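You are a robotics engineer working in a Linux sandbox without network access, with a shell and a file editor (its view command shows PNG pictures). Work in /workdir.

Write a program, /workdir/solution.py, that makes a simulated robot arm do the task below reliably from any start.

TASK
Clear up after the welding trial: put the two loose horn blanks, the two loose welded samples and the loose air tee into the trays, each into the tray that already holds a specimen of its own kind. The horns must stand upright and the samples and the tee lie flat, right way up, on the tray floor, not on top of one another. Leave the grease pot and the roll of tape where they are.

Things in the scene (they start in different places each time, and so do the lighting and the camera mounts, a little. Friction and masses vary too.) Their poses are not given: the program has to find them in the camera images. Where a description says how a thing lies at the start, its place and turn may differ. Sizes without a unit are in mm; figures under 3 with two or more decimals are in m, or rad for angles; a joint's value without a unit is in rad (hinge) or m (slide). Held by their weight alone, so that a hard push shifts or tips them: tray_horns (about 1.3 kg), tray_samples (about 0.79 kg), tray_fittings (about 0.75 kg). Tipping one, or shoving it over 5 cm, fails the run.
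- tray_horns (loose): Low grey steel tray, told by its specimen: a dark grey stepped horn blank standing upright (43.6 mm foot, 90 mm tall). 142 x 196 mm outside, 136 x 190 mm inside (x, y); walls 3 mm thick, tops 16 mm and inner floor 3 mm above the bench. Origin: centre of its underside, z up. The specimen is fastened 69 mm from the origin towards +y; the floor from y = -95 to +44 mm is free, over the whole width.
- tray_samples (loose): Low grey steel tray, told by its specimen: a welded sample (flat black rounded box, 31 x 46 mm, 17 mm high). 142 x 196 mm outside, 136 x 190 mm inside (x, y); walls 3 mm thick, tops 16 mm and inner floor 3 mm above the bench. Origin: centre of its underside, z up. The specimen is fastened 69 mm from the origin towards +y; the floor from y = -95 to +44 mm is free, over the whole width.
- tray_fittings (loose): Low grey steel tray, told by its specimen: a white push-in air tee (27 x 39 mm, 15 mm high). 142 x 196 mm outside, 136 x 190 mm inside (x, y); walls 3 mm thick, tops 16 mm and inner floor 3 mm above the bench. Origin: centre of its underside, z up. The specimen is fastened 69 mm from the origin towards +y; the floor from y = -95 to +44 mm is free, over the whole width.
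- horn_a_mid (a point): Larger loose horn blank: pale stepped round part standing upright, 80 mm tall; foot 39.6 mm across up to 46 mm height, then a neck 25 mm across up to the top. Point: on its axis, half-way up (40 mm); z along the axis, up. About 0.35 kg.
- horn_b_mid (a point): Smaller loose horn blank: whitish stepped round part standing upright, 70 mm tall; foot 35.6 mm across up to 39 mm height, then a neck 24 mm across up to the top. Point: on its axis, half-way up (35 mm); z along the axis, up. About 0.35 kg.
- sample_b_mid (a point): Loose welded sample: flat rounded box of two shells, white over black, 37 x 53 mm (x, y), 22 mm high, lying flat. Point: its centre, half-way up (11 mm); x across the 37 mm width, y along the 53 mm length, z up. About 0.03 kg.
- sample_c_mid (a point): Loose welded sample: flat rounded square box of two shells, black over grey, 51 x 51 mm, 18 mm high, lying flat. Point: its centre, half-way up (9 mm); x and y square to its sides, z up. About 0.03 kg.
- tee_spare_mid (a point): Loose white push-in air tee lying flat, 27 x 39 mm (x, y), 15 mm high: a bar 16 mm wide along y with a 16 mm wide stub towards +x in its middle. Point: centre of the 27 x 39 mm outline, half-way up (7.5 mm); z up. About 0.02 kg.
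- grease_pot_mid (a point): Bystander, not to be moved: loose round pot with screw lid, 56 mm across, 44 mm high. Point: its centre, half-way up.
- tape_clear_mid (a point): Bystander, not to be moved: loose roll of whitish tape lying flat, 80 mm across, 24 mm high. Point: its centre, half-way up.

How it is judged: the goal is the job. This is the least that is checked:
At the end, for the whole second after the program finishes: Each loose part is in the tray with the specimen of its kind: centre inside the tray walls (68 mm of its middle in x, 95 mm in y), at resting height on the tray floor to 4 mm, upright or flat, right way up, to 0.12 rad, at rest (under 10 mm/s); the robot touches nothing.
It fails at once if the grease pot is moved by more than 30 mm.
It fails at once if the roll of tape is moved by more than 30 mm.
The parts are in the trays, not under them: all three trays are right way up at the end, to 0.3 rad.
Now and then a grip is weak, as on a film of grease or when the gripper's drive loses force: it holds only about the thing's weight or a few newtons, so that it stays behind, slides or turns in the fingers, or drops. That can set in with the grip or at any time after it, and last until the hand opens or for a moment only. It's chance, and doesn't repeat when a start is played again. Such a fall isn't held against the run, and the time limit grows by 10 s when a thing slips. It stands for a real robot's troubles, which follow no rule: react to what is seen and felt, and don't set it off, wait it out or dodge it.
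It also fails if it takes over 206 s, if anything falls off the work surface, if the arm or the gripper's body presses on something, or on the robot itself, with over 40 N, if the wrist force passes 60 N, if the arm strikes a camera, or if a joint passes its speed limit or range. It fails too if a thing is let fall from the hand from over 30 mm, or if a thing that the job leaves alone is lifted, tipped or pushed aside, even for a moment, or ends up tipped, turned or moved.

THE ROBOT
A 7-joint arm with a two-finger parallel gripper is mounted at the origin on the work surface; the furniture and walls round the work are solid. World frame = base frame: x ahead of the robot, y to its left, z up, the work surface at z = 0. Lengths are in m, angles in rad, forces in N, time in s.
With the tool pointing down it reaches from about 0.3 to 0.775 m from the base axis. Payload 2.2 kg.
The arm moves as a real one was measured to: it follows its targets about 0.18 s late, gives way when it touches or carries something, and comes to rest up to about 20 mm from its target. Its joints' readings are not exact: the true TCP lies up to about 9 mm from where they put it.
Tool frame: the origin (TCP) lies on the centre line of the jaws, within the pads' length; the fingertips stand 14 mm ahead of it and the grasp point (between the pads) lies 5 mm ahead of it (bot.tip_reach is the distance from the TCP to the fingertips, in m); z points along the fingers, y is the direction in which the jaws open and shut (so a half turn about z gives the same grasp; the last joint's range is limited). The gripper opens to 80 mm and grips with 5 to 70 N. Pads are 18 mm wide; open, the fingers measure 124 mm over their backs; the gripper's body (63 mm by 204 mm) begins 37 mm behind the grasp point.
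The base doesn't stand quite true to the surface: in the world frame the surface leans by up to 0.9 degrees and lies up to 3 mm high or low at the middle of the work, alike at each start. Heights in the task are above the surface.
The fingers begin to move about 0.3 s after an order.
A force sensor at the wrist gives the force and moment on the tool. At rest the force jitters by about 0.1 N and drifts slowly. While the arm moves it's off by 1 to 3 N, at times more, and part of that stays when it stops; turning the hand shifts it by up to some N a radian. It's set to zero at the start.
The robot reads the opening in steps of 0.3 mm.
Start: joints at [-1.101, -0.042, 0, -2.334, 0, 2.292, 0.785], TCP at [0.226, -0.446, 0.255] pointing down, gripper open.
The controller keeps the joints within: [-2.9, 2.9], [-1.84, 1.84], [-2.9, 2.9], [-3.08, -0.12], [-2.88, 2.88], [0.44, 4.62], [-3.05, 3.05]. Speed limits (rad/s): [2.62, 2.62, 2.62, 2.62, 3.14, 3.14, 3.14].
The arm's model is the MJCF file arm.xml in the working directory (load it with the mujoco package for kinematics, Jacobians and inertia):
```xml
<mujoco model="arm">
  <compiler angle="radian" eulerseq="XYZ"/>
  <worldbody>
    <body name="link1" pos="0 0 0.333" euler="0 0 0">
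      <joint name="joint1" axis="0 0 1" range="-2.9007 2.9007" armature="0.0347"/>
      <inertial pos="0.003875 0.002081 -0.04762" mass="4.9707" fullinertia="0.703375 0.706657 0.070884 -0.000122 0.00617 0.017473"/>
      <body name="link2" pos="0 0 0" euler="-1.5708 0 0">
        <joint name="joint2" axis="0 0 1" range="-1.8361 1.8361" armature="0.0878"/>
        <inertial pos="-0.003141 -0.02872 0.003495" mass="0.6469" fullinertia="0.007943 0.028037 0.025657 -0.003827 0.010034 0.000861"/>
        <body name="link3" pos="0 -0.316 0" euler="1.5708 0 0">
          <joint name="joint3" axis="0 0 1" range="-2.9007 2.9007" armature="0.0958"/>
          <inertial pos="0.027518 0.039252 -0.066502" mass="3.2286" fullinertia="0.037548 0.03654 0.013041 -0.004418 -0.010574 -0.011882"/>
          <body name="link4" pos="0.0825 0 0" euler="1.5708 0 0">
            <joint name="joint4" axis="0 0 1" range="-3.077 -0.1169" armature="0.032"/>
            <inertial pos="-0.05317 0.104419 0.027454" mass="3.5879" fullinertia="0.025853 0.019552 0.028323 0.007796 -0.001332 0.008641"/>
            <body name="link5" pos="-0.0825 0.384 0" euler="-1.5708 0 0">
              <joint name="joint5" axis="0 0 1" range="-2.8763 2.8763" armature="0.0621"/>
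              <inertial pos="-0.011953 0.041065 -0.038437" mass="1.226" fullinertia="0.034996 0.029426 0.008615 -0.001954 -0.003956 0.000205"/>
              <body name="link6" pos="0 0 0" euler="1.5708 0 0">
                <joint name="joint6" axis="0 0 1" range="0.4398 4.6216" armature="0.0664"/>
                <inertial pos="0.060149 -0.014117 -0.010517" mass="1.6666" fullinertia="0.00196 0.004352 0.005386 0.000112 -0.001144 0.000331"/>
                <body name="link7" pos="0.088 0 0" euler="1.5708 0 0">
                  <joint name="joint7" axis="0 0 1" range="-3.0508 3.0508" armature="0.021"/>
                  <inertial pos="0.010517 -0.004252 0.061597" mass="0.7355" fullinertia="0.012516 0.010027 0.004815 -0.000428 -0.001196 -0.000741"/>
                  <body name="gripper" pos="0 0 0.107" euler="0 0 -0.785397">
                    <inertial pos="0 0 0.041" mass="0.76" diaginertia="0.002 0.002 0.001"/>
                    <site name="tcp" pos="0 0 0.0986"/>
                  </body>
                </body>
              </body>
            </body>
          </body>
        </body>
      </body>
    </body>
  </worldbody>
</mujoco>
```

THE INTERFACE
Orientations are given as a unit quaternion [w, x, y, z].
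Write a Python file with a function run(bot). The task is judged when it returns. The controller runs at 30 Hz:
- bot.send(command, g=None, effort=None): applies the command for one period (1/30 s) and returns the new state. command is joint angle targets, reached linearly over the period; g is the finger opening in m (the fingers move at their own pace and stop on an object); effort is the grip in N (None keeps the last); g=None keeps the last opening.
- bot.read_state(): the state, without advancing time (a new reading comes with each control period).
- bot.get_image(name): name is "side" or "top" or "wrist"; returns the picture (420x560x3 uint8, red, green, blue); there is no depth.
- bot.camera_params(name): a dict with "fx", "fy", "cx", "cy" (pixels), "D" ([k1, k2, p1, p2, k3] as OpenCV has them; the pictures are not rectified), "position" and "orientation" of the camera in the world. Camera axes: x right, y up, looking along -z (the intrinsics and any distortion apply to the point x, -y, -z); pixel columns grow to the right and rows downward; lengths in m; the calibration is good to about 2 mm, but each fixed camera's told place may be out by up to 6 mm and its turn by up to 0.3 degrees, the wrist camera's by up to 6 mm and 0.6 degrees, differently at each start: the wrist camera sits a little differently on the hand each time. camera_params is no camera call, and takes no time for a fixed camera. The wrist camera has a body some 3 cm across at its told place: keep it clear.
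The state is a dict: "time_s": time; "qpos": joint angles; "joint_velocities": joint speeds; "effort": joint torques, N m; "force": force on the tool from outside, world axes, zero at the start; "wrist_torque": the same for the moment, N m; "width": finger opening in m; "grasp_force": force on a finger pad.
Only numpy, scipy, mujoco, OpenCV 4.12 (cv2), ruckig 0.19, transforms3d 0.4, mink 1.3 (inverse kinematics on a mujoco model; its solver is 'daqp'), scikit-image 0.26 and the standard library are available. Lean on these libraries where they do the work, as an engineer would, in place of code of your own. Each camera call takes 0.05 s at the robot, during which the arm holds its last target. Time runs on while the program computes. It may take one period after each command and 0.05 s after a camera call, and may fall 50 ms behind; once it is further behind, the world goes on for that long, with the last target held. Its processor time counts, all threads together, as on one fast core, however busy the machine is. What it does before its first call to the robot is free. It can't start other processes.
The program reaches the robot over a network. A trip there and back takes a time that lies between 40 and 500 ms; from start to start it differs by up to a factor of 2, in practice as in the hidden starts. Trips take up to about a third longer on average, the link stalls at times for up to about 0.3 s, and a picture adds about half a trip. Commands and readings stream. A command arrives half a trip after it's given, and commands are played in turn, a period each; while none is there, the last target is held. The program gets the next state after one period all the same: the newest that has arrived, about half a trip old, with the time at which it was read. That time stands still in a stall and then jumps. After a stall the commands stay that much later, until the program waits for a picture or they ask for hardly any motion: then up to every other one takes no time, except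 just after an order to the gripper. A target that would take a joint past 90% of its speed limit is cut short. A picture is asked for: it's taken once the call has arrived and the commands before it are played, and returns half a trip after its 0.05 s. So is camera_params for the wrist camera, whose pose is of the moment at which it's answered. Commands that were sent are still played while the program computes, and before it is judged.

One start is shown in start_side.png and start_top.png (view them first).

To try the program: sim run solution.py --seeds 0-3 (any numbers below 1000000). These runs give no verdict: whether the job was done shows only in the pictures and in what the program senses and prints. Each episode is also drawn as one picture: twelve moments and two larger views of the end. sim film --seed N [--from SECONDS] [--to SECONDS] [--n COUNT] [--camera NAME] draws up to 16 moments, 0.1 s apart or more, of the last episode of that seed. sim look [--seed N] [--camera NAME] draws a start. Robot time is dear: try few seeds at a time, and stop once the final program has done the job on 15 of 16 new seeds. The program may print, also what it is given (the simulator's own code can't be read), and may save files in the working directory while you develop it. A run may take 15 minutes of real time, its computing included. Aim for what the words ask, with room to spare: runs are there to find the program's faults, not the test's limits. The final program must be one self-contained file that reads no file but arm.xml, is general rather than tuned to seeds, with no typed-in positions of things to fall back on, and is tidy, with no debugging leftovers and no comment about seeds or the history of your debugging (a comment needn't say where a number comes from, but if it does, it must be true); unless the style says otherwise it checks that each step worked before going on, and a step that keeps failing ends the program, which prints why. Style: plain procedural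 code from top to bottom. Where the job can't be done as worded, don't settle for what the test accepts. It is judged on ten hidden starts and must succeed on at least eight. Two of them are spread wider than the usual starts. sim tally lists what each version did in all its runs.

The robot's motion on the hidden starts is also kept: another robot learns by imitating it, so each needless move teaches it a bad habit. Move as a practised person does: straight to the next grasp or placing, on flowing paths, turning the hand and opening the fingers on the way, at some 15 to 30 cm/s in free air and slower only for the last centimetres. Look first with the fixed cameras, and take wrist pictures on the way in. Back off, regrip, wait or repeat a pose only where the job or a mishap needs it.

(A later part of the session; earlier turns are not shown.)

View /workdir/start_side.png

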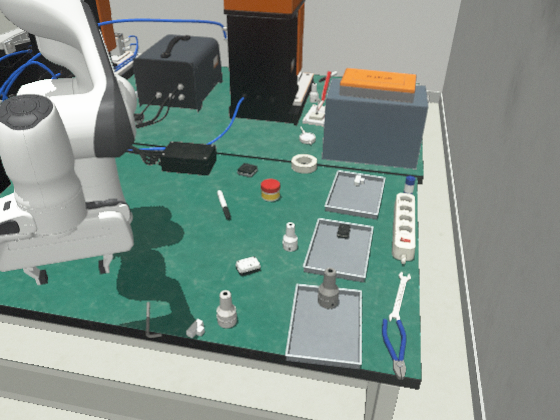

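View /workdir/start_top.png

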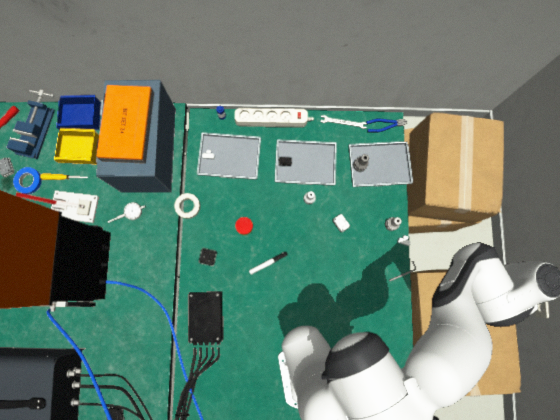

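```bash
cd /workdir; cat > solution.py <<'E'
"""Clear up after the welding trial: each loose part goes into the tray with its kind of specimen.

The fixed cameras give the layout. Each part is then measured by the wrist camera on the way in,
gripped, carried low and set down by touch. A part that slips is looked for and picked up again.
Lengths are in m unless multiplied by MM or said to be in mm.
"""
import itertools
from types import SimpleNamespace as Record

import cv2
import mink
import mujoco
import numpy as np
import ruckig
from scipy.optimize import linear_sum_assignment
from scipy.spatial.transform import Rotation

cv2.setNumThreads(1)
MM = 1e-3
PERIOD = 1 / 30


class Stop(Exception):
    """The job cannot go on; the message says why."""


# ------------------------------------------------------------------ the things
# A thing's pose is [x, y, z, yaw] of the middle of its underside. For the cameras it has a shape,
# a list of convex solids given by their vertices. For keeping clear of it, it has posts: rows of
# [x, y, radius, top].


def ring(size_x, size_y, corner, z, x=0.0):
    """Vertices of a level rounded rectangle, from sizes in mm."""
    angles = np.concatenate([np.linspace(0, np.pi / 2, 6) + k * np.pi / 2 for k in range(4)])
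    centres = np.repeat([[1, 1], [-1, 1], [-1, -1], [1, -1]], 6, axis=0) * [size_x / 2 - corner, size_y / 2 - corner]
    xy = centres + [x, 0] + corner * np.c_[np.cos(angles), np.sin(angles)]
    return np.c_[xy, np.full(len(xy), z)] * MM


def block(size_x, size_y, height, corner, bevel, x=0.0):
    """Vertices of a rounded box with bevelled top and bottom edges, from sizes in mm."""
    levels = ((bevel, 0), (0, bevel), (0, height - bevel), (bevel, height))
    return np.vstack([ring(size_x - 2 * inset, size_y - 2 * inset, corner - inset, z, x) for inset, z in levels])


def lathe(*levels):
    """Vertices of a round solid, from (diameter, height) pairs in mm."""
    return np.vstack([ring(d, d, d / 2, z) for d, z in levels])


def grip(yaw, span, depth, x=0.0, tilt=0.0, height=17.0):
    """A way to hold a part: the hand's pose on it, and the part's size across and along the pads."""
    return Record(hand=np.array([x * MM, 0, height * MM, yaw, tilt]), span=span * MM, depth=depth * MM)


def horn(foot, shoulder, neck, height):
    shape = [lathe((foot, 0), (foot, shoulder - 6), (foot - 4, shoulder - 4)),
             lathe((neck, shoulder - 4), (neck - 2, height))]
    posts = np.array([[0, 0, foot / 2, shoulder], [0, 0, neck / 2, height]]) * MM
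    grips = [grip(yaw, neck, foot, height=shoulder + 20) for yaw in np.arange(0, 2 * np.pi, np.pi / 8)]
    return Record(tray="horns", shape=shape, posts=posts, grips=grips, period=0, tone=0.8, effort=50, weight=3.4)


def flat_part(tray, shape, size, period, tone, x=0.0):
    size_x, size_y, height = size
    posts = np.array([[i * (size_x / 2 - 8), j * (size_y / 2 - 8), 8, height]
                      for i in (-1, 0, 1) for j in (-1, 0, 1)]) * MM
    grips = [grip(yaw, size_x, size_y) for yaw in (-np.pi / 2, np.pi / 2)]
    grips += [grip(yaw, size_y, size_x + 2 * abs(x), x) for yaw in (0, np.pi)]
    return Record(tray=tray, shape=shape, posts=posts, grips=grips, period=period, tone=tone, effort=25, weight=0.3)


TEE = [block(16, 39, 15, 2, 1, x=-5.5), block(26, 16, 15, 2, 1, x=0.5)]
KINDS = {
    "horn_a": horn(39.6, 46, 25, 80),
    "horn_b": horn(35.6, 39, 24, 70),
    "sample_b": flat_part("samples", [block(37, 53, 22, 7, 3)], (37, 53, 22), np.pi, 0.95),
    "sample_c": flat_part("samples", [block(51, 51, 18, 7, 3)], (51, 51, 18), np.pi / 2, 0.4),
    "tee": flat_part("fittings", TEE, (27, 39, 15), 2 * np.pi, 0.95, x=-5.5),
}
SPECIMENS = {
    "horns": Record(**vars(horn(43.6, 52, 27, 90)) | {"tone": 0.55}),
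    "samples": flat_part("samples", [block(31, 46, 17, 6, 2)], (31, 46, 17), np.pi, 0.35),
    "fittings": KINDS["tee"],
}
TRAY_SHAPE = [block(142, 196, 16, 1, 0)]
TRAY_HALF = np.array([71, 98]) * MM
TRAY_FLOOR = 3 * MM
TRAY_POSTS = np.array([[x, y, 1.5, 16] for x in (-69.5, 69.5) for y in np.linspace(-96.5, 96.5, 21)]
                      + [[x, y, 1.5, 16] for y in (-96.5, 96.5) for x in np.linspace(-60, 60, 13)]) * MM
SPECIMEN_SPOT = np.array([0, 69 * MM, TRAY_FLOOR])

# Limits of the work cell, which the hand keeps inside: fittings line the back of the bench, and
# tall equipment stands beyond its left end.
CELL_LIMITS = np.array([[0.78, y, 0.01, 0.07] for y in np.arange(-0.02, 0.36, 0.02)]
                       + [[x, 0.47, 0.01, 0.20] for x in np.arange(0.52, 0.80, 0.02)])


def turn(yaw):
    c, s = np.cos(yaw), np.sin(yaw)
    return np.array([[c, -s, 0], [s, c, 0], [0, 0, 1]])


def to_world(pose, points):
    return np.asarray(points) @ turn(pose[3]).T + pose[:3]


def to_local(pose, xy):
    return (xy - pose[:2]) @ turn(pose[3])[:2, :2]


def posts_at(pose, posts):
    moved = to_world(pose, posts[:, [0, 1, 3]])
    return np.c_[moved[:, :2], posts[:, 2], moved[:, 2]]


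def specimen_pose(tray):
    return np.r_[to_world(tray, SPECIMEN_SPOT), tray[3]]


def box_distance(xy, half):
    """Signed distance of points from a centred rectangle."""
    x, y = np.moveaxis(np.abs(xy) - half, -1, 0)
    return np.hypot(np.maximum(x, 0), np.maximum(y, 0)) + np.minimum(np.maximum(x, y), 0)


# ------------------------------------------------------------------ fitting shapes to pictures


def edge_field(channel, blur, floor):
    """Image gradient, scaled so that every clear edge peaks near 1 whatever its contrast."""
    smooth = cv2.GaussianBlur(channel, None, blur)
    gx, gy = (cv2.Sobel(smooth, cv2.CV_32F, dx, 1 - dx, scale=blur / 3) for dx in (1, 0))
    window = np.ones((2 * int(2 * blur) + 1,) * 2, np.uint8)
    peak = cv2.dilate(cv2.magnitude(gx, gy), window) + floor
    return [gx / peak, gy / peak]


def make_view(image, lens, position, rotation, blurs):
    """A picture with its camera pose, its mask of the green mat, and its coarse and fine edges."""
    red, green, _ = cv2.split(image.astype(np.float32))
    tint = (green - red) / (green + red + 20)
    greenish = tint[::4, ::4][tint[::4, ::4] > 0.1]
    mat = np.clip((tint / (float(np.median(greenish)) if greenish.size else 0.3) - 0.2) / 0.5, 0, 1)
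    light = np.sqrt((red + green) / 510)
    edges = [cv2.merge(edge_field(mat, blur, 0.2) + edge_field(light, blur, 0.03)) for blur in blurs]
    return Record(image=image, lens=lens, position=np.array(position), rotation=rotation,
                  mat=mat, light=light, edges=edges)


def camera_axes(lens):
    """Camera rotation with x right, y down and z ahead."""
    return Rotation.from_quat(np.roll(lens["orientation"], -1)).as_matrix() * [1, -1, -1]


def project(view, points):
    lens = view.lens
    local = (points - view.position) @ view.rotation
    xy = local[..., :2] / np.maximum(local[..., 2:], 0.01)
    k1, k2, _, _, k3 = lens["D"]
    r2 = np.minimum((xy ** 2).sum(-1, keepdims=True), 2.0)
    return xy * (1 + r2 * (k1 + r2 * (k2 + r2 * k3))) * [lens["fx"], lens["fy"]] + [lens["cx"], lens["cy"]]


def sample(image, pixels):
    return cv2.remap(image, pixels.astype(np.float32), None, cv2.INTER_LINEAR)


def outline(view, shape, pose, count=48):
    """Points on the silhouette of a shape, and their outward normals in the picture."""
    pieces = []
    for solid in shape:
        corners = to_world(pose, solid)
        pixels = project(view, corners)
        hull = cv2.convexHull(pixels.astype(np.float32), returnPoints=False)[:, 0]
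        hull = np.append(hull, hull[0])
        sides = np.diff(pixels[hull], axis=0)
        lengths = np.hypot(*sides.T) + 1e-9
        normals = sides[:, ::-1] * [1, -1] / lengths[:, None]
        along = np.interp(np.linspace(0, lengths.sum(), count, endpoint=False),
                          np.r_[0, lengths.cumsum()], np.arange(len(hull)))
        side = along.astype(int)
        share = (along - side)[:, None]
        points = corners[hull[side]] * (1 - share) + corners[hull[side + 1]] * share
        pieces.append(Record(rim=np.c_[points, normals[side]], normals=normals,
                             offsets=(normals * pixels[hull[:-1]]).sum(1)))
    for piece, other in itertools.permutations(pieces, 2):
        outside = (project(view, piece.rim[:, :3]) @ other.normals.T - other.offsets).max(1) > 0
        piece.rim = piece.rim[outside]
    rim = np.vstack([piece.rim for piece in pieces])
    return rim[:, :3], rim[:, 3:].astype(np.float32)


def edge_strengths(view, scale, pixels, normals):
    """How clearly the mat begins, and how clearly the brightness changes, across outline points."""
    edges = sample(view.edges[scale], pixels)
    to_mat, shade = (edges[..., k] * normals[:, 0] + edges[..., k + 1] * normals[:, 1] for k in (0, 2))
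    return np.maximum(to_mat, 0), np.abs(shade)


def best_move(views, shape, pose, moves, scale):
    """Of the poses pose + moves, the one whose silhouette lies best on the edges, and its score."""
    scores = np.zeros(len(moves))
    for view in views:
        points, normals = outline(view, shape, pose)
        pixels = project(view, points)
        swing = (points - pose[:3])[:, [1, 0, 2]] * [-1, 1, 0]
        slopes = np.array([project(view, points + MM * way) - pixels for way in (*np.eye(3), swing)]) / MM
        moved = pixels + (moves @ slopes.reshape(4, -1)).reshape(len(moves), -1, 2)
        scores += sum(edge_strengths(view, scale, moved, normals)).mean(1)
    best = scores.argmax()
    return pose + moves[best], scores[best] / len(views)


def lattice(spans, counts):
    axes = [np.linspace(-span, span, n) if span else [0.0] for span, n in zip(spans, np.broadcast_to(counts, 4))]
    return np.stack(np.meshgrid(*axes), -1).reshape(-1, 4)


def search(views, shape, pose, reach, step, yaws, rise=0.0):
    """Coarse fit over the given yaws and the places within reach of the pose."""
    across = 2 * round(reach / step) + 1
    moves = lattice([reach, reach, rise, 0], [across, across, 3, 1])
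    return max((best_move(views, shape, np.r_[pose[:3], yaw], moves, 0) for yaw in yaws), key=lambda fit: fit[1])


def refine(views, shape, pose, spans):
    """Fine fit on ever smaller lattices; the spans say how far x, y, z and yaw may move at first."""
    for scale, shrink in ((0, 1), (1, 0.5), (1, 0.25), (1, 0.12)):
        pose, score = best_move(views, shape, pose, lattice(np.multiply(spans, shrink), 5), scale)
    return pose, score


def support(view, shape, pose):
    """The share of a silhouette that lies on an edge in the picture."""
    points, normals = outline(view, shape, pose)
    pixels = project(view, points) + np.linspace(-1, 1, 3)[:, None, None] * normals
    return (np.maximum(*edge_strengths(view, 1, pixels, normals)).max(0) > 0.3).mean()


def tone_error(view, kind, pose):
    """How far the brightness in the middle of a thing is from that of its kind."""
    spots = to_world(pose, lattice([5 * MM, 5 * MM, 0, 0], 3)[:, :3] + [0, 0, 15 * MM])
    return abs(np.median(sample(view.light, project(view, spots)[None])) - kind.tone)


def all_yaws(kind, step):
    return np.arange(0, kind.period, step) if kind.period else [0.0]


# ------------------------------------------------------------------ the layout, from the fixed cameras

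GRID = 4 * MM
BENCH = np.stack(np.meshgrid(np.arange(0.20, 0.80, GRID), np.arange(-0.42, 0.52, GRID), indexing="ij"), -1)
KERNEL = np.stack(np.meshgrid(*[np.arange(-35, 36) * GRID] * 2, indexing="ij"), -1)
KERNEL_RADIUS = np.linalg.norm(KERNEL, axis=-1)


def bench_map(view, image, height):
    """A picture redrawn on the grid of the bench, as if all it shows lay at the given height."""
    return sample(image, project(view, np.dstack([BENCH, np.full(BENCH.shape[:2], height)])))


def match(mask, inside, around):
    """The mean of a mask inside a figure less its mean around it, for each place on the bench."""
    kernel = inside / inside.sum() - around / around.sum()
    return cv2.filter2D(mask.astype(np.float32), -1, kernel, borderType=cv2.BORDER_CONSTANT)


def peaks(response, count=1, spacing=0.0):
    """Grid cells of the highest peaks that lie at least the spacing apart."""
    response, cells = response.copy(), []
    for _ in range(count):
        cells.append(np.unravel_index(response.argmax(), response.shape))
        response[np.linalg.norm(BENCH - BENCH[cells[-1]], axis=-1) < spacing] = -np.inf
    return cells


def find_trays(top):
    """Poses of the three grey rectangles, each but for a half turn."""
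    red, green, _ = cv2.split(bench_map(top, top.image, 10 * MM).astype(np.float32))
    grey = (np.abs(red - green) < 0.08 * (red + green)) & (green > 50)
    yaws = np.arange(-np.pi / 2, np.pi / 2, 0.1)
    depths = (box_distance(KERNEL @ turn(yaw)[:2, :2], TRAY_HALF) for yaw in yaws)
    responses = np.array([match(grey, depth < 0, (depth > 0) & (depth < 12 * MM)) for depth in depths])
    poses = []
    for cell in peaks(responses.max(0), 3, 0.14):
        near = yaws[responses[:, cell[0], cell[1]].argmax()] + np.linspace(-0.12, 0.12, 7)
        pose, _ = search([top], TRAY_SHAPE, np.r_[BENCH[cell], 0, 0], 12 * MM, 3 * MM, near)
        pose, score = refine([top], TRAY_SHAPE, pose, [3 * MM, 3 * MM, 0, 0.03])
        if score < 0.6:
            raise Stop("the top camera does not show three trays")
        poses.append(pose)
    return poses


def align_side_camera(side, trays):
    """Move the side camera so that it sees the trays where the top camera does."""
    offsets = []
    for tray in trays:
        seen, _ = search([side], TRAY_SHAPE, tray, 27 * MM, 3 * MM, [tray[3]])
        seen, _ = refine([side], TRAY_SHAPE, seen, [3 * MM, 3 * MM, 0, 0])
        offsets.append(tray[:3] - seen[:3])
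    side.position += np.median(offsets, 0)


def name_trays(top, side, trays):
    """Tray poses by the kind of specimen, turned so that the specimen lies towards +y."""
    scores, poses = np.full((3, 3), -np.inf), {}
    for (i, tray), (j, kind), flip in itertools.product(enumerate(trays), enumerate(SPECIMENS.values()), (0, np.pi)):
        pose = tray + [0, 0, 0, flip]
        spot = specimen_pose(pose)
        score = sum(search([view], kind.shape, spot, 6 * MM, 1.5 * MM, [spot[3]])[1] for view in (top, side))
        score -= tone_error(top, kind, spot)
        if score > scores[i, j]:
            scores[i, j], poses[i, j] = score, pose
    return {list(SPECIMENS)[j]: poses[i, j] for i, j in zip(*linear_sum_assignment(-scores))}


def find_bystanders(top):
    """Posts for the grease pot, found by its red lid, and for the pale ring of the tape."""
    radius = KERNEL_RADIUS
    red, green, _ = cv2.split(bench_map(top, top.image, 44 * MM).astype(np.float32))
    lid = match(red > 1.6 * green + 20, radius < 27 * MM, abs(radius - 36 * MM) < GRID)
    roll = match(bench_map(top, top.light * (1 - top.mat), 24 * MM), abs(radius - 32 * MM) < 6 * MM,
                 (radius < 18 * MM) | (abs(radius - 48 * MM) < GRID))
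    return np.array([[*BENCH[peaks(lid)[0]], 30 * MM, 44 * MM], [*BENCH[peaks(roll)[0]], 42 * MM, 24 * MM]])


def find_parts(top, side, trays, bystanders):
    """The loose parts: each kind is tried on each spot where both cameras miss the mat."""
    solid = np.minimum(*(1 - bench_map(view, view.mat, 12 * MM) for view in (top, side)))
    for tray in trays.values():
        solid[box_distance(to_local(tray, BENCH), TRAY_HALF) < 6 * MM] = 0
    for x, y, radius, _ in bystanders:
        solid[np.linalg.norm(BENCH - [x, y], axis=-1) < radius + 4 * MM] = 0
    blobs = match(solid, KERNEL_RADIUS < 15 * MM, abs(KERNEL_RADIUS - 37 * MM) < GRID)
    blobs[BENCH[..., 0] > max(tray[0] for tray in trays.values()) + 0.05] = 0
    spots = [np.r_[BENCH[cell], 0, 0] for cell in peaks(blobs, 8, 45 * MM)]
    fits = [[search([top, side], kind.shape, spot, 9 * MM, 3 * MM, all_yaws(kind, 0.35), 4 * MM) for spot in spots]
            for kind in KINDS.values()]
    scores = np.array([[score - 0.5 * tone_error(top, kind, pose) for pose, score in row]
                       for kind, row in zip(KINDS.values(), fits)])
    parts = []
    for (name, kind), row, j in zip(KINDS.items(), fits, linear_sum_assignment(-scores)[1]):
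        pose, score = refine([top, side], kind.shape, row[j][0], [2 * MM, 2 * MM, 2 * MM, 0.2 * bool(kind.period)])
        if score < 0.55:
            raise Stop(f"the fixed cameras do not show {name}")
        parts.append(Record(name=name, kind=kind, pose=pose * [1, 1, 0, 1], measured=False, done=False))
    return parts


def survey(bot):
    views = []
    for name in ("top", "side"):
        image, lens = bot.get_image(name), bot.camera_params(name)
        views.append(make_view(image, lens, lens["position"], camera_axes(lens), (1.0, 0.7)))
    top, side = views
    rectangles = find_trays(top)
    align_side_camera(side, rectangles)
    trays = name_trays(top, side, rectangles)
    bystanders = find_bystanders(top)
    return Record(trays=trays, bystanders=bystanders, parts=find_parts(top, side, trays, bystanders), fixes=0)


def fix_part(scene, part, pose):
    """Take over a close-up measurement; the first one of each part also corrects the whole layout."""
    if not part.measured:
        scene.fixes += 1
        shift = (pose[:3] - part.pose[:3]) / scene.fixes
        for other in [*scene.trays.values(), *(p.pose for p in scene.parts if not p.measured)]:
            other[:3] += shift
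        scene.bystanders[:, [0, 1, 3]] += shift
    part.pose, part.measured = pose, True


def obstacles(scene, but=None):
    """Posts for everything on the bench but one part."""
    posts = [CELL_LIMITS, scene.bystanders]
    for name, tray in scene.trays.items():
        posts += [posts_at(tray, TRAY_POSTS), posts_at(specimen_pose(tray), SPECIMENS[name].posts)]
    return np.vstack(posts + [posts_at(part.pose, part.kind.posts) for part in scene.parts if part is not but])


# ------------------------------------------------------------------ the arm
# A hand pose is [x, y, z, yaw, tilt] of the TCP; the tilt is about the line of the jaws.

MODEL = mujoco.MjModel.from_xml_path("arm.xml")
DATA = mujoco.MjData(MODEL)

# The arm's compliance and joint friction, fitted to its logged motion.
JOINT_STIFFNESS = np.diag([40, 30, 50, 25, 35, 25, 10])
JOINT_DAMPING = np.diag([4, 6, 5, 5, 3, 2, 1])
FLANGE_STIFFNESS = np.diag([400, 400, 400, 15, 15, 15])
FLANGE_DAMPING = np.diag([37, 37, 37, 2, 2, 2])
FRICTION = np.array([0.7, 1.05, 0.5, 0.9, 0.25, 0.52, 0.5])
TORQUE_BIAS = np.array([-0.2, -1.2, 0, 0.93, 0, -0.15, 0])


def hand_rotation(pose):
    return Rotation.from_euler("ZY", pose[3:]).as_matrix() * [1, -1, -1]


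def tcp_frame(qpos):
    DATA.qpos[:] = qpos
    mujoco.mj_kinematics(MODEL, DATA)
    return DATA.site("tcp").xpos.copy(), DATA.site("tcp").xmat.reshape(3, 3).copy()


def tcp(arm):
    return tcp_frame(arm.state["qpos"])[0]


def start_arm(bot):
    state, lens = bot.read_state(), bot.camera_params("wrist")
    position, rotation = tcp_frame(state["qpos"])
    posture = mink.PostureTask(MODEL, cost=[0, 0, 0.02, 0, 0, 0, 0])
    posture.set_target(np.zeros(7))
    return Record(bot=bot, state=state, pose=np.r_[position, np.arctan2(rotation[1, 0], rotation[0, 0]), 0],
                  stride=np.zeros(5), joints=mink.Configuration(MODEL, state["qpos"]),
                  tasks=[mink.FrameTask("tcp", "site", 1.0, 0.3), posture],
                  limits=[mink.ConfigurationLimit(MODEL, min_distance_from_limits=0.06)],
                  velocity=np.zeros(7), acceleration=np.zeros(7), sliding=np.zeros(7), load=0.0,
                  opening=0.08, effort=25, lens=lens, mount_errors=[],
                  mount=(rotation.T @ (lens["position"] - position), rotation.T @ camera_axes(lens)))


def step(arm, pose):
    """Send one period of motion. The target leads the wanted joint angles by as much as the arm
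    gives under its damping, inertia, friction and load."""
    before = arm.joints.q
    target = mink.SE3.from_rotation_and_translation(mink.SO3.from_matrix(hand_rotation(pose)), pose[:3])
    arm.tasks[0].set_target(target)
    for _ in range(2):
        arm.joints.integrate_inplace(mink.solve_ik(arm.joints, arm.tasks, 1.0, "daqp", 1e-6, limits=arm.limits), 1.0)
    qpos = arm.joints.q
    velocity = (qpos - before) / PERIOD
    arm.acceleration += 0.6 * ((velocity - arm.velocity) / PERIOD - arm.acceleration)
    arm.sliding = np.clip(arm.sliding + (qpos - before) / 0.002, -1, 1)
    arm.velocity, arm.stride, arm.pose = velocity, pose - arm.pose, pose

    DATA.qpos[:] = qpos
    mujoco.mj_forward(MODEL, DATA)
    jacobian, torque = np.zeros((6, 7)), np.zeros(7)
    mujoco.mj_jacBody(MODEL, DATA, jacobian[:3], jacobian[3:], MODEL.body("gripper").id)
    mujoco.mj_mulM(MODEL, DATA, torque, arm.acceleration)
    torque += (JOINT_DAMPING + jacobian.T @ FLANGE_DAMPING @ jacobian) @ velocity
    torque += FRICTION * arm.sliding + TORQUE_BIAS + jacobian[2] * arm.load
    lead = np.linalg.solve(JOINT_STIFFNESS + jacobian.T @ FLANGE_STIFFNESS @ jacobian, torque)
    arm.state = arm.bot.send(qpos + lead, arm.opening, arm.effort)


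def follow(arm, path, trouble=None):
    """Run along a path. If trouble(arm) turns true or the hand bumps, brake and return False."""
    for pose in path:
        step(arm, pose)
        if np.linalg.norm(arm.state["force"]) > 18 and arm.stride[2] <= 0 or (trouble and trouble(arm)):
            while np.abs(arm.stride[:3]).max() > 1.5 * MM:
                step(arm, arm.pose + 0.7 * arm.stride)
            return False
    return True


def wait_for(arm, condition, seconds):
    """Hold the pose until condition(state) is true; return whether it came true in time."""
    deadline = arm.state["time_s"] + seconds
    while arm.state["time_s"] < deadline:
        step(arm, arm.pose)
        if condition(arm.state):
            return True
    return False


def pad_shape(width):
    """The two dark finger pads in the tool frame."""
    section = ((-0.5, -3.8), (7.7, -3.8), (-0.5, 11.2), (9, 11.0))
    corners = np.array([[x, y, z] for x in (-8.6, 8.6) for y, z in section] + [[8.6, 8.8, -3.6]]) * MM
    return [(corners + [0, width / 2, 0]) * [1, side, 1] for side in (-1, 1)]


def wrist_view(arm):
    """A wrist picture. Where the finger pads appear in it tells how the camera sits on the hand."""
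    step(arm, arm.pose)
    image = arm.bot.get_image("wrist")
    arm.state = arm.bot.read_state()
    view = make_view(image, arm.lens, *arm.mount, (2.5, 1.0))
    if len(arm.mount_errors) < 3:
        shade_only = Record(**vars(view) | {"edges": [edges * np.float32([0, 0, 1, 1]) for edges in view.edges]})
        pads = pad_shape(arm.state["width"])
        seen, _ = best_move([shade_only], pads, np.zeros(4), lattice([7 * MM] * 3 + [0], 11), 0)
        arm.mount_errors.append(-refine([shade_only], pads, seen, [2 * MM] * 3 + [0])[0][:3])
    position, rotation = tcp_frame(arm.state["qpos"])
    view.position = position + rotation @ (view.position + np.median(arm.mount_errors, 0))
    view.rotation = rotation @ view.rotation
    return view


# ------------------------------------------------------------------ paths
# For keeping clear, the hand and what it holds are bars that lie along the line of the jaws:
# rows of [ahead of the TCP, above the TCP, half length, radius].

SPEED = 0.27
CREEP = 0.03
ROOM = 15 * MM
REACH = 0.76
YAW_RANGE = (-2.1, 3.65)


def hand_bars(opening):
    finger = opening / 2 / MM
    fingers = [[0, -14, finger + 5, 10], [0, 4, finger + 13, 11]]
    body = [[x, z, 92, 10] for x, z in ((-22, 32), (0, 32), (22, 32), (-22, 60), (22, 60), (-22, 90), (22, 90))]
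    camera = [[48, 70, 8, 15], [70, 58, 8, 18]]
    return np.array(fingers + body + camera) * MM


def part_bars(kind, hold):
    if not kind.period:
        return np.array([[0, -hold.hand[2], 0, hold.depth / 2]])
    edge = hold.depth / 2 - 8 * MM
    return np.array([[x, -hold.hand[2], hold.span / 2 - 8 * MM, 8 * MM] for x in (-edge, 0, edge)])


def gaps(poses, bars, posts):
    """Level and upright gaps between bars and posts, as arrays over pose, bar and post."""
    near = (np.abs(posts[:, :2] - poses[:, :2].mean(0)) < np.ptp(poses[:, :2], axis=0) + 0.19).all(1)
    poses, bars, posts = (array.astype(np.float32) for array in (poses, bars, posts[near]))
    x, y, z, yaw, tilt = poses.T[:, :, None]
    dx, dy = posts[:, 0] - x, posts[:, 1] - y
    ahead, aside = dx * np.cos(yaw) + dy * np.sin(yaw), np.abs(dy * np.cos(yaw) - dx * np.sin(yaw))
    bar_ahead = bars[:, 0] * np.cos(tilt) + bars[:, 1] * np.sin(tilt)
    bar_bottom = z + bars[:, 1] * np.cos(tilt) - bars[:, 0] * np.sin(tilt) - bars[:, 3] * np.abs(np.sin(tilt))
    ahead, aside = ahead[:, None] - bar_ahead[..., None], np.maximum(aside[:, None] - bars[:, 2, None], 0)
    return np.sqrt(ahead ** 2 + aside ** 2) - bars[:, 3, None] - posts[:, 2], bar_bottom[..., None] - posts[:, 3]


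def clearance(poses, bars, posts):
    return np.maximum(*gaps(poses, bars, posts)).min((1, 2), initial=1.0)


def needed_height(poses, bars, posts):
    """The height at which the TCP has room over all that is under or near the hand, for each pose."""
    level, upright = gaps(poses, bars, posts)
    return poses[:, 2] + ROOM - np.where(level < ROOM, upright, 1.0).min((1, 2), initial=1.0)


def profile(distance, speed, acceleration, end_speed=0.0):
    """Distance covered after each period of a smooth run from rest."""
    if distance < 0.1 * MM:
        return np.array([distance])
    request, trajectory = ruckig.InputParameter(1), ruckig.Trajectory(1)
    request.target_position, request.target_velocity = [distance], [end_speed if distance > 5 * MM else 0.0]
    request.max_velocity, request.max_acceleration, request.max_jerk = [speed], [acceleration], [6 * acceleration]
    ruckig.Ruckig(1).calculate(request, trajectory)
    times = np.linspace(0, trajectory.duration, int(np.ceil(trajectory.duration / PERIOD)) + 1)[1:]
    return np.array([trajectory.at_time(time)[0][0] for time in times])


def crossing(start, goal, bow):
    """The level part of a move, bowed sideways by the given share of its length, turning on the way."""
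    change = goal - start
    length = max(np.hypot(*change[:2]) * (1 + 2.7 * bow ** 2), np.abs(change[3:]).max() * SPEED / 1.5, MM)
    share = profile(length, SPEED, 0.8)[:, None] / length
    return start + share * change * [1, 1, 0, 1, 1] + 4 * bow * share * (1 - share) * [-change[1], change[0], 0, 0, 0]


def plan(start, goal, bars, posts, lift=0.0, drop=0.0, end_speed=0.0, bows=(0.0,)):
    """A flowing path: rising, crossing and sinking overlap as far as the obstacles allow.

    The first stretch `lift` goes straight up and the last stretch `drop` straight down.
    """
    options = []
    for bow in bows:
        level = crossing(start, goal, bow)
        need = needed_height(level, bars, posts)
        cost = len(level) * PERIOD * SPEED + 4 * max(need.max(), start[2] + lift) + 0.02 * abs(bow)
        options.append((cost + (np.hypot(*level[:, :2].T).max() > REACH), level, need))
    _, level, need = min(options, key=lambda option: option[0])
    leaving = np.maximum(need, start[2] + lift if lift else -np.inf)
    arriving = np.maximum(need, goal[2] + drop)
    height = max(start[2], leaving.max(), arriving.max())
    up = start[2] + profile(height - start[2], 0.22, 0.9)
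    down = height - profile(height - goal[2], 0.18, 0.6, end_speed)

    def delayed(values, first, delay, count):
        return np.concatenate([np.repeat([first], delay, 0), values, np.repeat([values[-1]], count, 0)])[:count]

    count = len(level)
    wait = next(n for n in itertools.count() if (delayed(up, 0, 0, n + count)[n:] > leaving - 3 * MM).all())
    sink = next(n for n in itertools.count(max(len(up) - 6, wait + count - len(down), 0))
                if (delayed(down, height, n, wait + count)[wait:] > arriving - 3 * MM).all())
    count = max(sink + len(down), wait + count, len(up))
    path = delayed(level, start, wait, count)
    path[:, 2] = delayed(up, 0, 0, count) + delayed(down, height, sink, count) - height
    return path


def within_yaw_range(poses):
    """The poses with their yaws wrapped into what the last joint can reach; the others are marked."""
    bearing = np.arctan2(poses[:, 1], poses[:, 0])
    relative = (poses[:, 3] - bearing - YAW_RANGE[0]) % (2 * np.pi) + YAW_RANGE[0]
    poses[:, 3] = bearing + relative
    return (relative < YAW_RANGE[1]) & (np.hypot(poses[:, 0], poses[:, 1]) < REACH)


# ------------------------------------------------------------------ picking and placing

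LOOK_RISE = 70 * MM
FINGER_ROOM = 26 * MM
RELEASE_ROOM = 12 * MM
TOUCH = 4.0
MAX_TRIES = 5


def hand_on(pose, hold):
    return np.r_[to_world(pose, hold.hand[:3]), pose[3] + hold.hand[3], hold.hand[4]]


def opening_for(hold):
    return min(hold.span + FINGER_ROOM, 0.08)


def choose_grip(arm, scene, part):
    """The grip with the most room around the hand and the least turning, and the hand's pose for it."""
    holds, posts = part.kind.grips, obstacles(scene, part)
    poses = np.array([hand_on(part.pose, hold) for hold in holds])
    reachable = within_yaw_range(poses)
    room = np.array([clearance(pose[None], hand_bars(opening_for(hold)), posts)[0] for pose, hold in zip(poses, holds)])
    squarely = scene.trays[part.kind.tray][3] + np.pi / 2
    turning = np.abs(poses[:, 3] - arm.pose[3]) + np.abs((poses[:, 3] - squarely + np.pi / 2) % np.pi - np.pi / 2)
    cost = 2 * MM * turning + 0.1 * np.array([hold.span for hold in holds]) - np.minimum(room, 20 * MM) + ~reachable
    best = cost.argmin()
    print('  grip', part.name, np.round(poses[best], 3), 'room', round(room[best] * 1e3, 1))
    if not reachable[best]:
        raise Stop(f"{part.name} is out of reach")
    return holds[best], poses[best]


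def choose_place(arm, scene, part, hold):
    """The hand's pose for setting a part down with room around it, leaving space for its fellow."""
    tray = scene.trays[part.kind.tray]
    fellows = [other for other in scene.parts if other is not part and other.kind.tray == part.kind.tray]
    wanted = [0, -0.025 if not fellows else 0.003 if fellows[0].done else -0.058]
    spots = np.array([[x, y, TRAY_FLOOR + hold.hand[2]] for x in np.arange(-40, 41, 8) * MM for y in np.arange(-70, 25, 4) * MM])
    poses = np.vstack([np.c_[to_world(tray, spots), np.full((len(spots), 2), [tray[3] + k * np.pi / 2, 0])] for k in range(4)])
    reachable = within_yaw_range(poses)
    bars = np.vstack([hand_bars(hold.span + RELEASE_ROOM), part_bars(part.kind, hold)])
    room = clearance(poses, bars, obstacles(scene, part))
    astray = np.linalg.norm(np.tile(spots[:, :2], (4, 1)) - wanted, axis=1)
    best = (0.15 * astray + 2 * MM * np.abs(poses[:, 3] - arm.pose[3]) - np.minimum(room, 14 * MM) + ~reachable).argmin()
    print('  place', np.round(poses[best], 3), np.round(to_local(tray, poses[best, :2]), 3), 'room', round(room[best] * 1e3, 1))
    return poses[best]


def measure(view, kind, guess):
    """The pose of a part that lies near the guess in a wrist picture, or None if it is not there."""
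    turns = bool(kind.period)
    yaws = guess[3] + np.array([-0.25, 0, 0.25] if turns else [0])
    pose, _ = search([view], kind.shape, guess, 24 * MM, 1.5 * MM, yaws)
    pose, _ = refine([view], kind.shape, pose, [3 * MM, 3 * MM, 8 * MM, 0.15 * turns])
    pose, score = refine([view], kind.shape, pose, [MM, MM, 3 * MM, 0.03 * turns])
    print('  measured', np.round(pose, 4), np.round((pose - guess) * 1e3, 1), round(score, 2), round(support(view, kind.shape, pose), 2))
    return pose if support(view, kind.shape, pose) > 0.6 else None


def approach(arm, scene, part):
    """Go to just above a part and measure it. Return the grip to use, or None if it is not there."""
    hold, pose = choose_grip(arm, scene, part)
    bars, posts = hand_bars(opening_for(hold)), obstacles(scene)
    pose[2] = max(pose[2] + LOOK_RISE, needed_height(pose[None], bars, posts)[0])
    path = plan(arm.pose, pose, bars, posts)
    clear = np.argmax(path[:, 2] > min(arm.pose[2] + 25 * MM, path[:, 2].max() - MM))
    follow(arm, path[:clear])
    arm.opening = opening_for(hold)
    if not follow(arm, path[clear:]):
        raise Stop(f"the hand bumped into something on its way to {part.name}")
    seen = measure(wrist_view(arm), part.kind, part.pose)
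    if seen is None:
        return None
    fix_part(scene, part, seen)
    return hold


def grasp(arm, scene, part, hold):
    """Come down on a part and close the fingers. Return whether they hold something of its size."""
    goal = hand_on(part.pose, hold)
    goal[3] = arm.pose[3] + (goal[3] - arm.pose[3] + np.pi) % (2 * np.pi) - np.pi
    path = plan(arm.pose, goal, hand_bars(arm.opening), np.empty((0, 4)), drop=35 * MM)
    free = arm.state["force"][2]
    if not follow(arm, path, lambda arm: arm.state["force"][2] > free + 6):
        print('  blocked', tcp(arm), goal)
        step(arm, np.r_[arm.pose[:2], tcp(arm)[2] + MM, arm.pose[3:]])
        if tcp(arm)[2] > goal[2] + 6 * MM:
            return False
    arm.opening, arm.effort = 0.0, part.kind.effort
    wait_for(arm, lambda state: state["grasp_force"] > 0.5 * arm.effort or state["width"] < hold.span - 6 * MM, 1.8)
    print('  grasped err', np.round((tcp(arm) - goal[:3]) * 1e3, 1), 'w', arm.state['width'], arm.state['grasp_force'], arm.state['force'].round(1), arm.state['time_s'])
    return abs(arm.state["width"] - hold.span) < 5 * MM


def carry_and_place(arm, scene, part, hold):
    """Take the held part to its tray and lower it until it touches. Return whether all went as expected."""
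    def lost(arm):
        return arm.state["width"] < hold.span - 6 * MM

    def landed(arm):
        return lost(arm) or arm.state["force"][2] > free + TOUCH

    free = arm.state["force"][2]
    goal = choose_place(arm, scene, part, hold)
    bars = np.vstack([hand_bars(hold.span), part_bars(part.kind, hold)])
    path = plan(arm.pose, goal + [0, 0, 7 * MM, 0, 0], bars, obstacles(scene, part), 15 * MM, 15 * MM, CREEP,
                (0.0, -0.12, 0.12, -0.25, 0.25))
    last = np.flatnonzero(path[:, 2] > goal[2] + 25 * MM)[-1]
    creep = path[-1] - np.outer(np.arange(1, 25), [0, 0, CREEP * PERIOD, 0, 0])
    arm.load = part.kind.weight
    carried = follow(arm, path[:last], lost)
    touched = carried and not follow(arm, np.vstack([path[last:], creep]), landed) and not lost(arm)
    arm.load = 0.0
    position = tcp(arm)
    print('  placed', carried, touched, np.round((position - goal[:3]) * 1e3, 1), 'w', arm.state['width'], arm.state['force'].round(1), arm.state['time_s'])
    yaw = arm.pose[3] - hold.hand[3]
    part.pose = np.r_[position - turn(yaw) @ hold.hand[:3], yaw]
    if touched:
        arm.opening = hold.span + RELEASE_ROOM
        follow(arm, np.linspace(arm.pose, np.r_[arm.pose[:2], position[2], arm.pose[3:]], 5)[1:])
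        if not wait_for(arm, lambda state: state["width"] > hold.span + 0.4 * RELEASE_ROOM, 3.0):
            raise Stop("the fingers do not open")
    return touched and abs(position[2] - goal[2]) < 8 * MM


def run(bot):
    try:
        scene = survey(bot)
        arm = start_arm(bot)
        while todo := [part for part in scene.parts if not part.done]:
            part = min(todo, key=lambda p: (p.kind.tray != "horns", np.linalg.norm(p.pose[:2] - arm.pose[:2])))
            hold = approach(arm, scene, part)
            part.done = hold and grasp(arm, scene, part, hold) and carry_and_place(arm, scene, part, hold)
            if not part.done:
                print("MISHAP", part.name)
                arm.opening = 0.08
                follow(arm, plan(arm.pose, np.r_[arm.pose[:2], 0.17, arm.pose[3:]], hand_bars(0.08), np.empty((0, 4))))
                wrist_view(arm); bot.get_image('side')
                part.done = True
        follow(arm, plan(arm.pose, arm.pose + [0, 0, 0.07, 0, 0], hand_bars(arm.opening), np.empty((0, 4))))
    except Stop as reason:
        print("Stopped:", reason)
E
cat > dev/wrap.py <<'E'
# builds dev/logged.py = solution.py + recorder (+ optional extra hooks)
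import sys
extra=open(sys.argv[1]).read() if len(sys.argv)>1 else ''
open('/workdir/dev/logged.py','w').write(open('/workdir/solution.py').read()+'''
import pickle,glob,time
LOG=dict(steps=[],shots=[],meas=[],fixed={})
_run,_step,_wv,_measure,_survey=run,step,wrist_view,measure,survey
def step(arm,pose):
    _step(arm,pose); LOG['steps'].append((pose.copy(),arm.joints.q,arm.state,arm.opening,time.process_time()))
def wrist_view(arm):
    v=_wv(arm); LOG['shots'].append((v.image,v.lens,v.position,v.rotation,arm.state,len(LOG['steps']))); return v
def measure(view,kind,guess,*a):
    r=_measure(view,kind,guess,*a); LOG['meas'].append((len(LOG['shots'])-1,[n for n,k in KINDS.items() if k is kind],guess.copy(),None if r is None else r.copy())); return r
def survey(bot):
    import copy; s=_survey(bot); LOG['scene0']=copy.deepcopy(s); LOG['scene']=s; return s
class _B:
    def __init__(s,b): s.b=b
    def __getattr__(s,n): return getattr(s.b,n)
    def get_image(s,n):
        im=s.b.get_image(n)
        if n!='wrist': LOG['fixed'].setdefault(n,[]).append((im,s.b.camera_params(n)))
        return im
def run(bot):
    try: _run(_B(bot))
    finally:
        key=int(abs(bot.camera_params('top')['position'][0])*1e7); k=len(glob.glob('/workdir/data/run_*'))
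        fn=f'/workdir/data/run_{k:03d}_{key}.pkl'; pickle.dump(LOG,open(fn,'wb')); print(fn)
'''+extra)
E
cat > dev/fake.py <<'E'
# offline smoke test: ideal arm, recorded fixed pictures, wrist measurement = guess
import sys,pickle,time; sys.path.insert(0,'.')
import numpy as np, solution as S
class Bot:
    def __init__(s,d): s.d=d; s.st=dict(d['s']); s.q=[]; s.arm=None
    def read_state(s): return s.st
    def get_image(s,n): return s.d[n]
    def camera_params(s,n): return s.d[n+'_p']
    def send(s,q,g,e):
        s.q.append(q); a=s.arm; st=dict(s.st); st['time_s']+=1/30; st['qpos']=a.joints.q
        st['width']=max(g,s.hold.span if g==0 else 0); st['grasp_force']=e*(g==0)
        st['force']=np.array([0,0,10.*(g==0 and a.load>0 and a.stride[2]<0 and a.pose[2]<s.hold.hand[2]+.003)]); s.st=st; s.P.append(a.pose); return st
sa,cg=S.start_arm,S.choose_grip
def start(b): b.arm=sa(b); b.P=[]; return b.arm
def choose(a,*x): r=cg(a,*x); a.bot.hold=r[0]; return r
S.start_arm=start; S.choose_grip=choose; S.measure=lambda v,k,g:g.copy()
for k in map(int,sys.argv[1:]):
    b=Bot(pickle.load(open(f'data/cap_{k}.pkl','rb'))); t=time.process_time(); S.run(b)
    P=np.array(b.P); v=np.linalg.norm(np.diff(P[:,:3],axis=0),axis=1)*30
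    print('T',b.st['time_s'],'cpu',time.process_time()-t,'vmax',v.max(),'qd',(abs(np.diff(b.q,axis=0)).max(0)*30).round(2))
sys.path.insert(0,'dev'); from plot import plot
t=np.arange(len(P))/30; plot([(n,[(t,P[:,i])]) for i,n in enumerate('xyzw')]+[('v',[(t[1:],v)])])
E
OMP_NUM_THREADS=1 python dev/fake.py 1 2 3 4 5 6 7 0 | grep -v -e grasped -e placed
```

View /workdir/dev/m.png

```text
  grip horn_b [ 0.327 -0.284  0.059 -1.178  0.   ] room 47.3
  place [ 0.628 -0.049  0.062 -1.478  0.   ] [-0.    -0.058] room 19.2
  grip horn_a [ 0.432 -0.066  0.066 -1.571  0.   ] room 36.7
  place [ 0.622  0.011  0.069 -1.478  0.   ] [0.    0.002] room 21.5
  grip sample_b [ 0.491 -0.007  0.017 -0.52   0.   ] room 25.3
  place [0.594 0.176 0.02  1.551 0.   ] [ 0.    -0.054] room 14.5
  grip tee [0.372 0.231 0.017 0.963 0.   ] room 15.3
  place [ 0.629 -0.245  0.02   1.571  0.   ] [ 0.    -0.026] room 18.6
  grip sample_c [ 0.426 -0.21   0.017  1.062  0.   ] room 33.0
  place [0.595 0.24  0.02  1.551 0.   ] [-0.    0.01] room 10.5
T 28.366666666667236 cpu 0.8710842999999999 vmax 0.31920694947779316 qd [0.67 1.39 0.18 1.28 0.21 1.21 1.73]
  grip horn_a [ 0.493 -0.278  0.066 -1.571  0.   ] room 30.0
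  place [ 0.627 -0.294  0.069 -1.653  0.   ] [ 0.    -0.058] room 17.2
  grip horn_b [ 0.396  0.388  0.059 -1.178  0.   ] room 21.0
  place [ 0.632 -0.235  0.062 -1.653  0.   ] [-0.     0.002] room 15.5
  grip sample_b [ 0.421 -0.23   0.017 -1.533  0.   ] room 35.0
  place [ 0.56  -0.027  0.02  -1.657  0.   ] [ 0.    -0.054] room 14.5
  grip tee [ 0.441  0.026  0.017 -1.117  0.   ] room 5.0
  place [ 0.649  0.239  0.02  -1.64   0.   ] [-0.    -0.026] room 18.5
  grip sample_c [ 0.358  0.278  0.017 -1.359  0.   ] room 51.0
  place [ 0.565  0.036  0.02  -1.657  0.   ] [-0.    0.01] room 10.5
T 29.900000000000645 cpu 0.8243175500000002 vmax 0.3192246029448711 qd [0.67 1.22 0.18 1.37 0.16 1.17 1.05]
  grip horn_b [ 0.425 -0.258  0.059 -1.178  0.   ] room 30.0
  place [ 0.642 -0.031  0.062 -1.547  0.   ] [-0.    -0.058] room 19.2
  grip horn_a [ 0.49  -0.135  0.066 -1.571  0.   ] room 36.0
  place [ 0.64   0.029  0.069 -1.547  0.   ] [-0.     0.002] room 21.5
  grip sample_c [ 0.456  0.132  0.017 -0.796  0.   ] room 17.6
  place [ 0.651  0.233  0.02  -1.642  0.   ] [ 0.    -0.054] room 12.8
  grip sample_b [ 0.387  0.297  0.017 -0.542  0.   ] room 25.0
  place [ 0.655  0.289  0.02  -1.642  0.   ] [0.    0.002] room 11.6
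  grip tee [ 0.449 -0.199  0.017 -2.479  0.   ] room 33.0
  place [ 0.622 -0.269  0.02  -1.574  0.   ] [ 0.    -0.026] room 24.6
T 26.80000000000049 cpu 0.8254596090000001 vmax 0.3211276073128182 qd [0.6  1.37 0.19 1.33 0.21 1.05 1.46]
  grip horn_b [ 0.456 -0.158  0.059 -1.571  0.   ] room 32.1
  place [ 0.633 -0.291  0.062 -1.657  0.   ] [ 0.    -0.058] room 19.2
  grip horn_a [ 0.397  0.263  0.066 -1.178  0.   ] room 67.3
  place [ 0.638 -0.232  0.069 -1.657  0.   ] [-0.     0.002] room 21.5
  grip tee [ 0.491 -0.238  0.017 -0.383  0.   ] room 33.0
  place [ 0.592  0.218  0.02  -0.003  0.   ] [-0.    -0.026] room 25.5
  grip sample_b [ 0.301  0.336  0.017 -0.196  0.   ] room 66.9
  place [ 0.539 -0.052  0.02  -1.64   0.   ] [ 0.    -0.054] room 14.5
  grip sample_c [ 0.393 -0.219  0.017 -2.317  0.   ] room 77.7
  place [ 0.543  0.008  0.02  -1.64   0.   ] [0.    0.006] room 8.0
T 30.966666666667365 cpu 0.8551204599999997 vmax 0.3199620527729644 qd [0.62 1.16 0.2  1.26 0.19 1.13 1.82]
  grip horn_b [ 0.487  0.116  0.059 -1.571  0.   ] room 26.5
  place [ 0.548  0.216  0.062 -1.62   0.   ] [ 0.    -0.058] room 19.2
  grip horn_a [ 0.375  0.236  0.066 -1.178  0.   ] room 36.8
  place [ 0.551  0.276  0.069 -1.62   0.   ] [-0.     0.002] room 21.5
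  grip sample_c [ 0.48  -0.013  0.017 -0.721  0.   ] room 20.4
  place [ 0.635 -0.282  0.02  -1.66   0.   ] [-0.    -0.054] room 12.8
  grip tee [ 0.473 -0.17   0.017 -0.959  0.   ] room 27.0
  place [ 0.63  -0.028  0.02  -1.626  0.   ] [ 0.    -0.026] room 24.6
  grip sample_b [ 0.38  -0.253  0.017 -1.492  0.   ] room 81.2
  place [ 0.64  -0.227  0.02  -1.66   0.   ] [0.    0.002] room 11.6
T 26.93333333333383 cpu 0.8126319500000001 vmax 0.32352038672433814 qd [0.69 1.35 0.18 1.33 0.24 0.94 1.4 ]
  grip horn_a [ 0.362 -0.28   0.066 -1.571  0.   ] room 34.0
  place [ 0.652  0.236  0.069 -1.591  0.   ] [ 0.    -0.058] room 17.2
  grip horn_b [ 0.435 -0.069  0.059 -1.571  0.   ] room 38.3
  place [ 0.654  0.296  0.062 -1.591  0.   ] [-0.     0.002] room 15.5
  grip sample_b [ 0.526  0.248  0.017 -0.112  0.   ] room 25.0
  place [ 0.636 -0.297  0.02  -1.603  0.   ] [-0.    -0.058] room 11.5
  grip sample_c [ 0.443 -0.26   0.017 -0.871  0.   ] room 33.0
  place [ 0.638 -0.237  0.02  -1.603  0.   ] [0.    0.002] room 12.6
  grip tee [ 0.443  0.103  0.017 -0.542  0.   ] room 33.0
  place [ 0.582 -0.041  0.02   0.077  0.   ] [-0.    -0.026] room 19.5
T 29.766666666667305 cpu 0.7995186199999997 vmax 0.3226653760678261 qd [0.72 1.   0.18 1.52 0.22 1.16 1.69]
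  grip horn_a [ 0.409 -0.241  0.066 -1.571  0.   ] room 31.1
  place [ 0.632  0.239  0.069 -1.627  0.   ] [-0.    -0.058] room 17.2
  grip horn_b [ 0.401 -0.166  0.059 -1.571  0.   ] room 23.3
  place [ 0.636  0.299  0.062 -1.627  0.   ] [-0.     0.002] room 15.5
  grip tee [ 0.385  0.221  0.017 -0.967  0.   ] room 55.0
  place [ 0.64  -0.255  0.02  -1.611  0.   ] [-0.    -0.026] room 18.6
  grip sample_b [ 0.48  -0.129  0.017 -1.609  0.   ] room 21.1
  place [ 0.602 -0.052  0.02  -1.498  0.   ] [ 0.    -0.054] room 14.5
  grip sample_c [0.312 0.355 0.017 0.162 0.   ] room 51.0
  place [0.597 0.012 0.02  1.644 0.   ] [-0.    0.01] room 10.5
T 31.766666666667405 cpu 0.8521047399999997 vmax 0.3212522605201828 qd [0.71 1.02 0.2  1.47 0.18 1.09 1.63]
  grip horn_a [ 0.467  0.048  0.066 -1.571  0.   ] room 60.8
  place [ 0.603  0.238  0.069 -1.676  0.   ] [-0.    -0.058] room 17.2
  grip horn_b [ 0.461  0.192  0.059 -1.571  0.   ] room 21.7
  place [0.61  0.297 0.062 1.466 0.   ] [-0.     0.002] room 15.5
  grip sample_c [ 0.498 -0.096  0.017  1.783  0.   ] room 23.6
  place [ 0.652 -0.048  0.02   1.611  0.   ] [-0.    -0.054] room 12.8
  grip tee [ 0.447 -0.261  0.017  2.259  0.   ] room 27.0
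  place [ 0.638 -0.264  0.02   3.033  0.   ] [ 0.    -0.026] room 25.5
  grip sample_b [ 0.345 -0.277  0.017  2.946  0.   ] room 1000.0
  place [0.65  0.016 0.02  1.611 0.   ] [0.   0.01] room 9.5
T 28.833333333333925 cpu 0.827723829 vmax 0.3206114401724275 qd [0.67 1.31 0.2  1.29 0.21 1.15 1.59]
```

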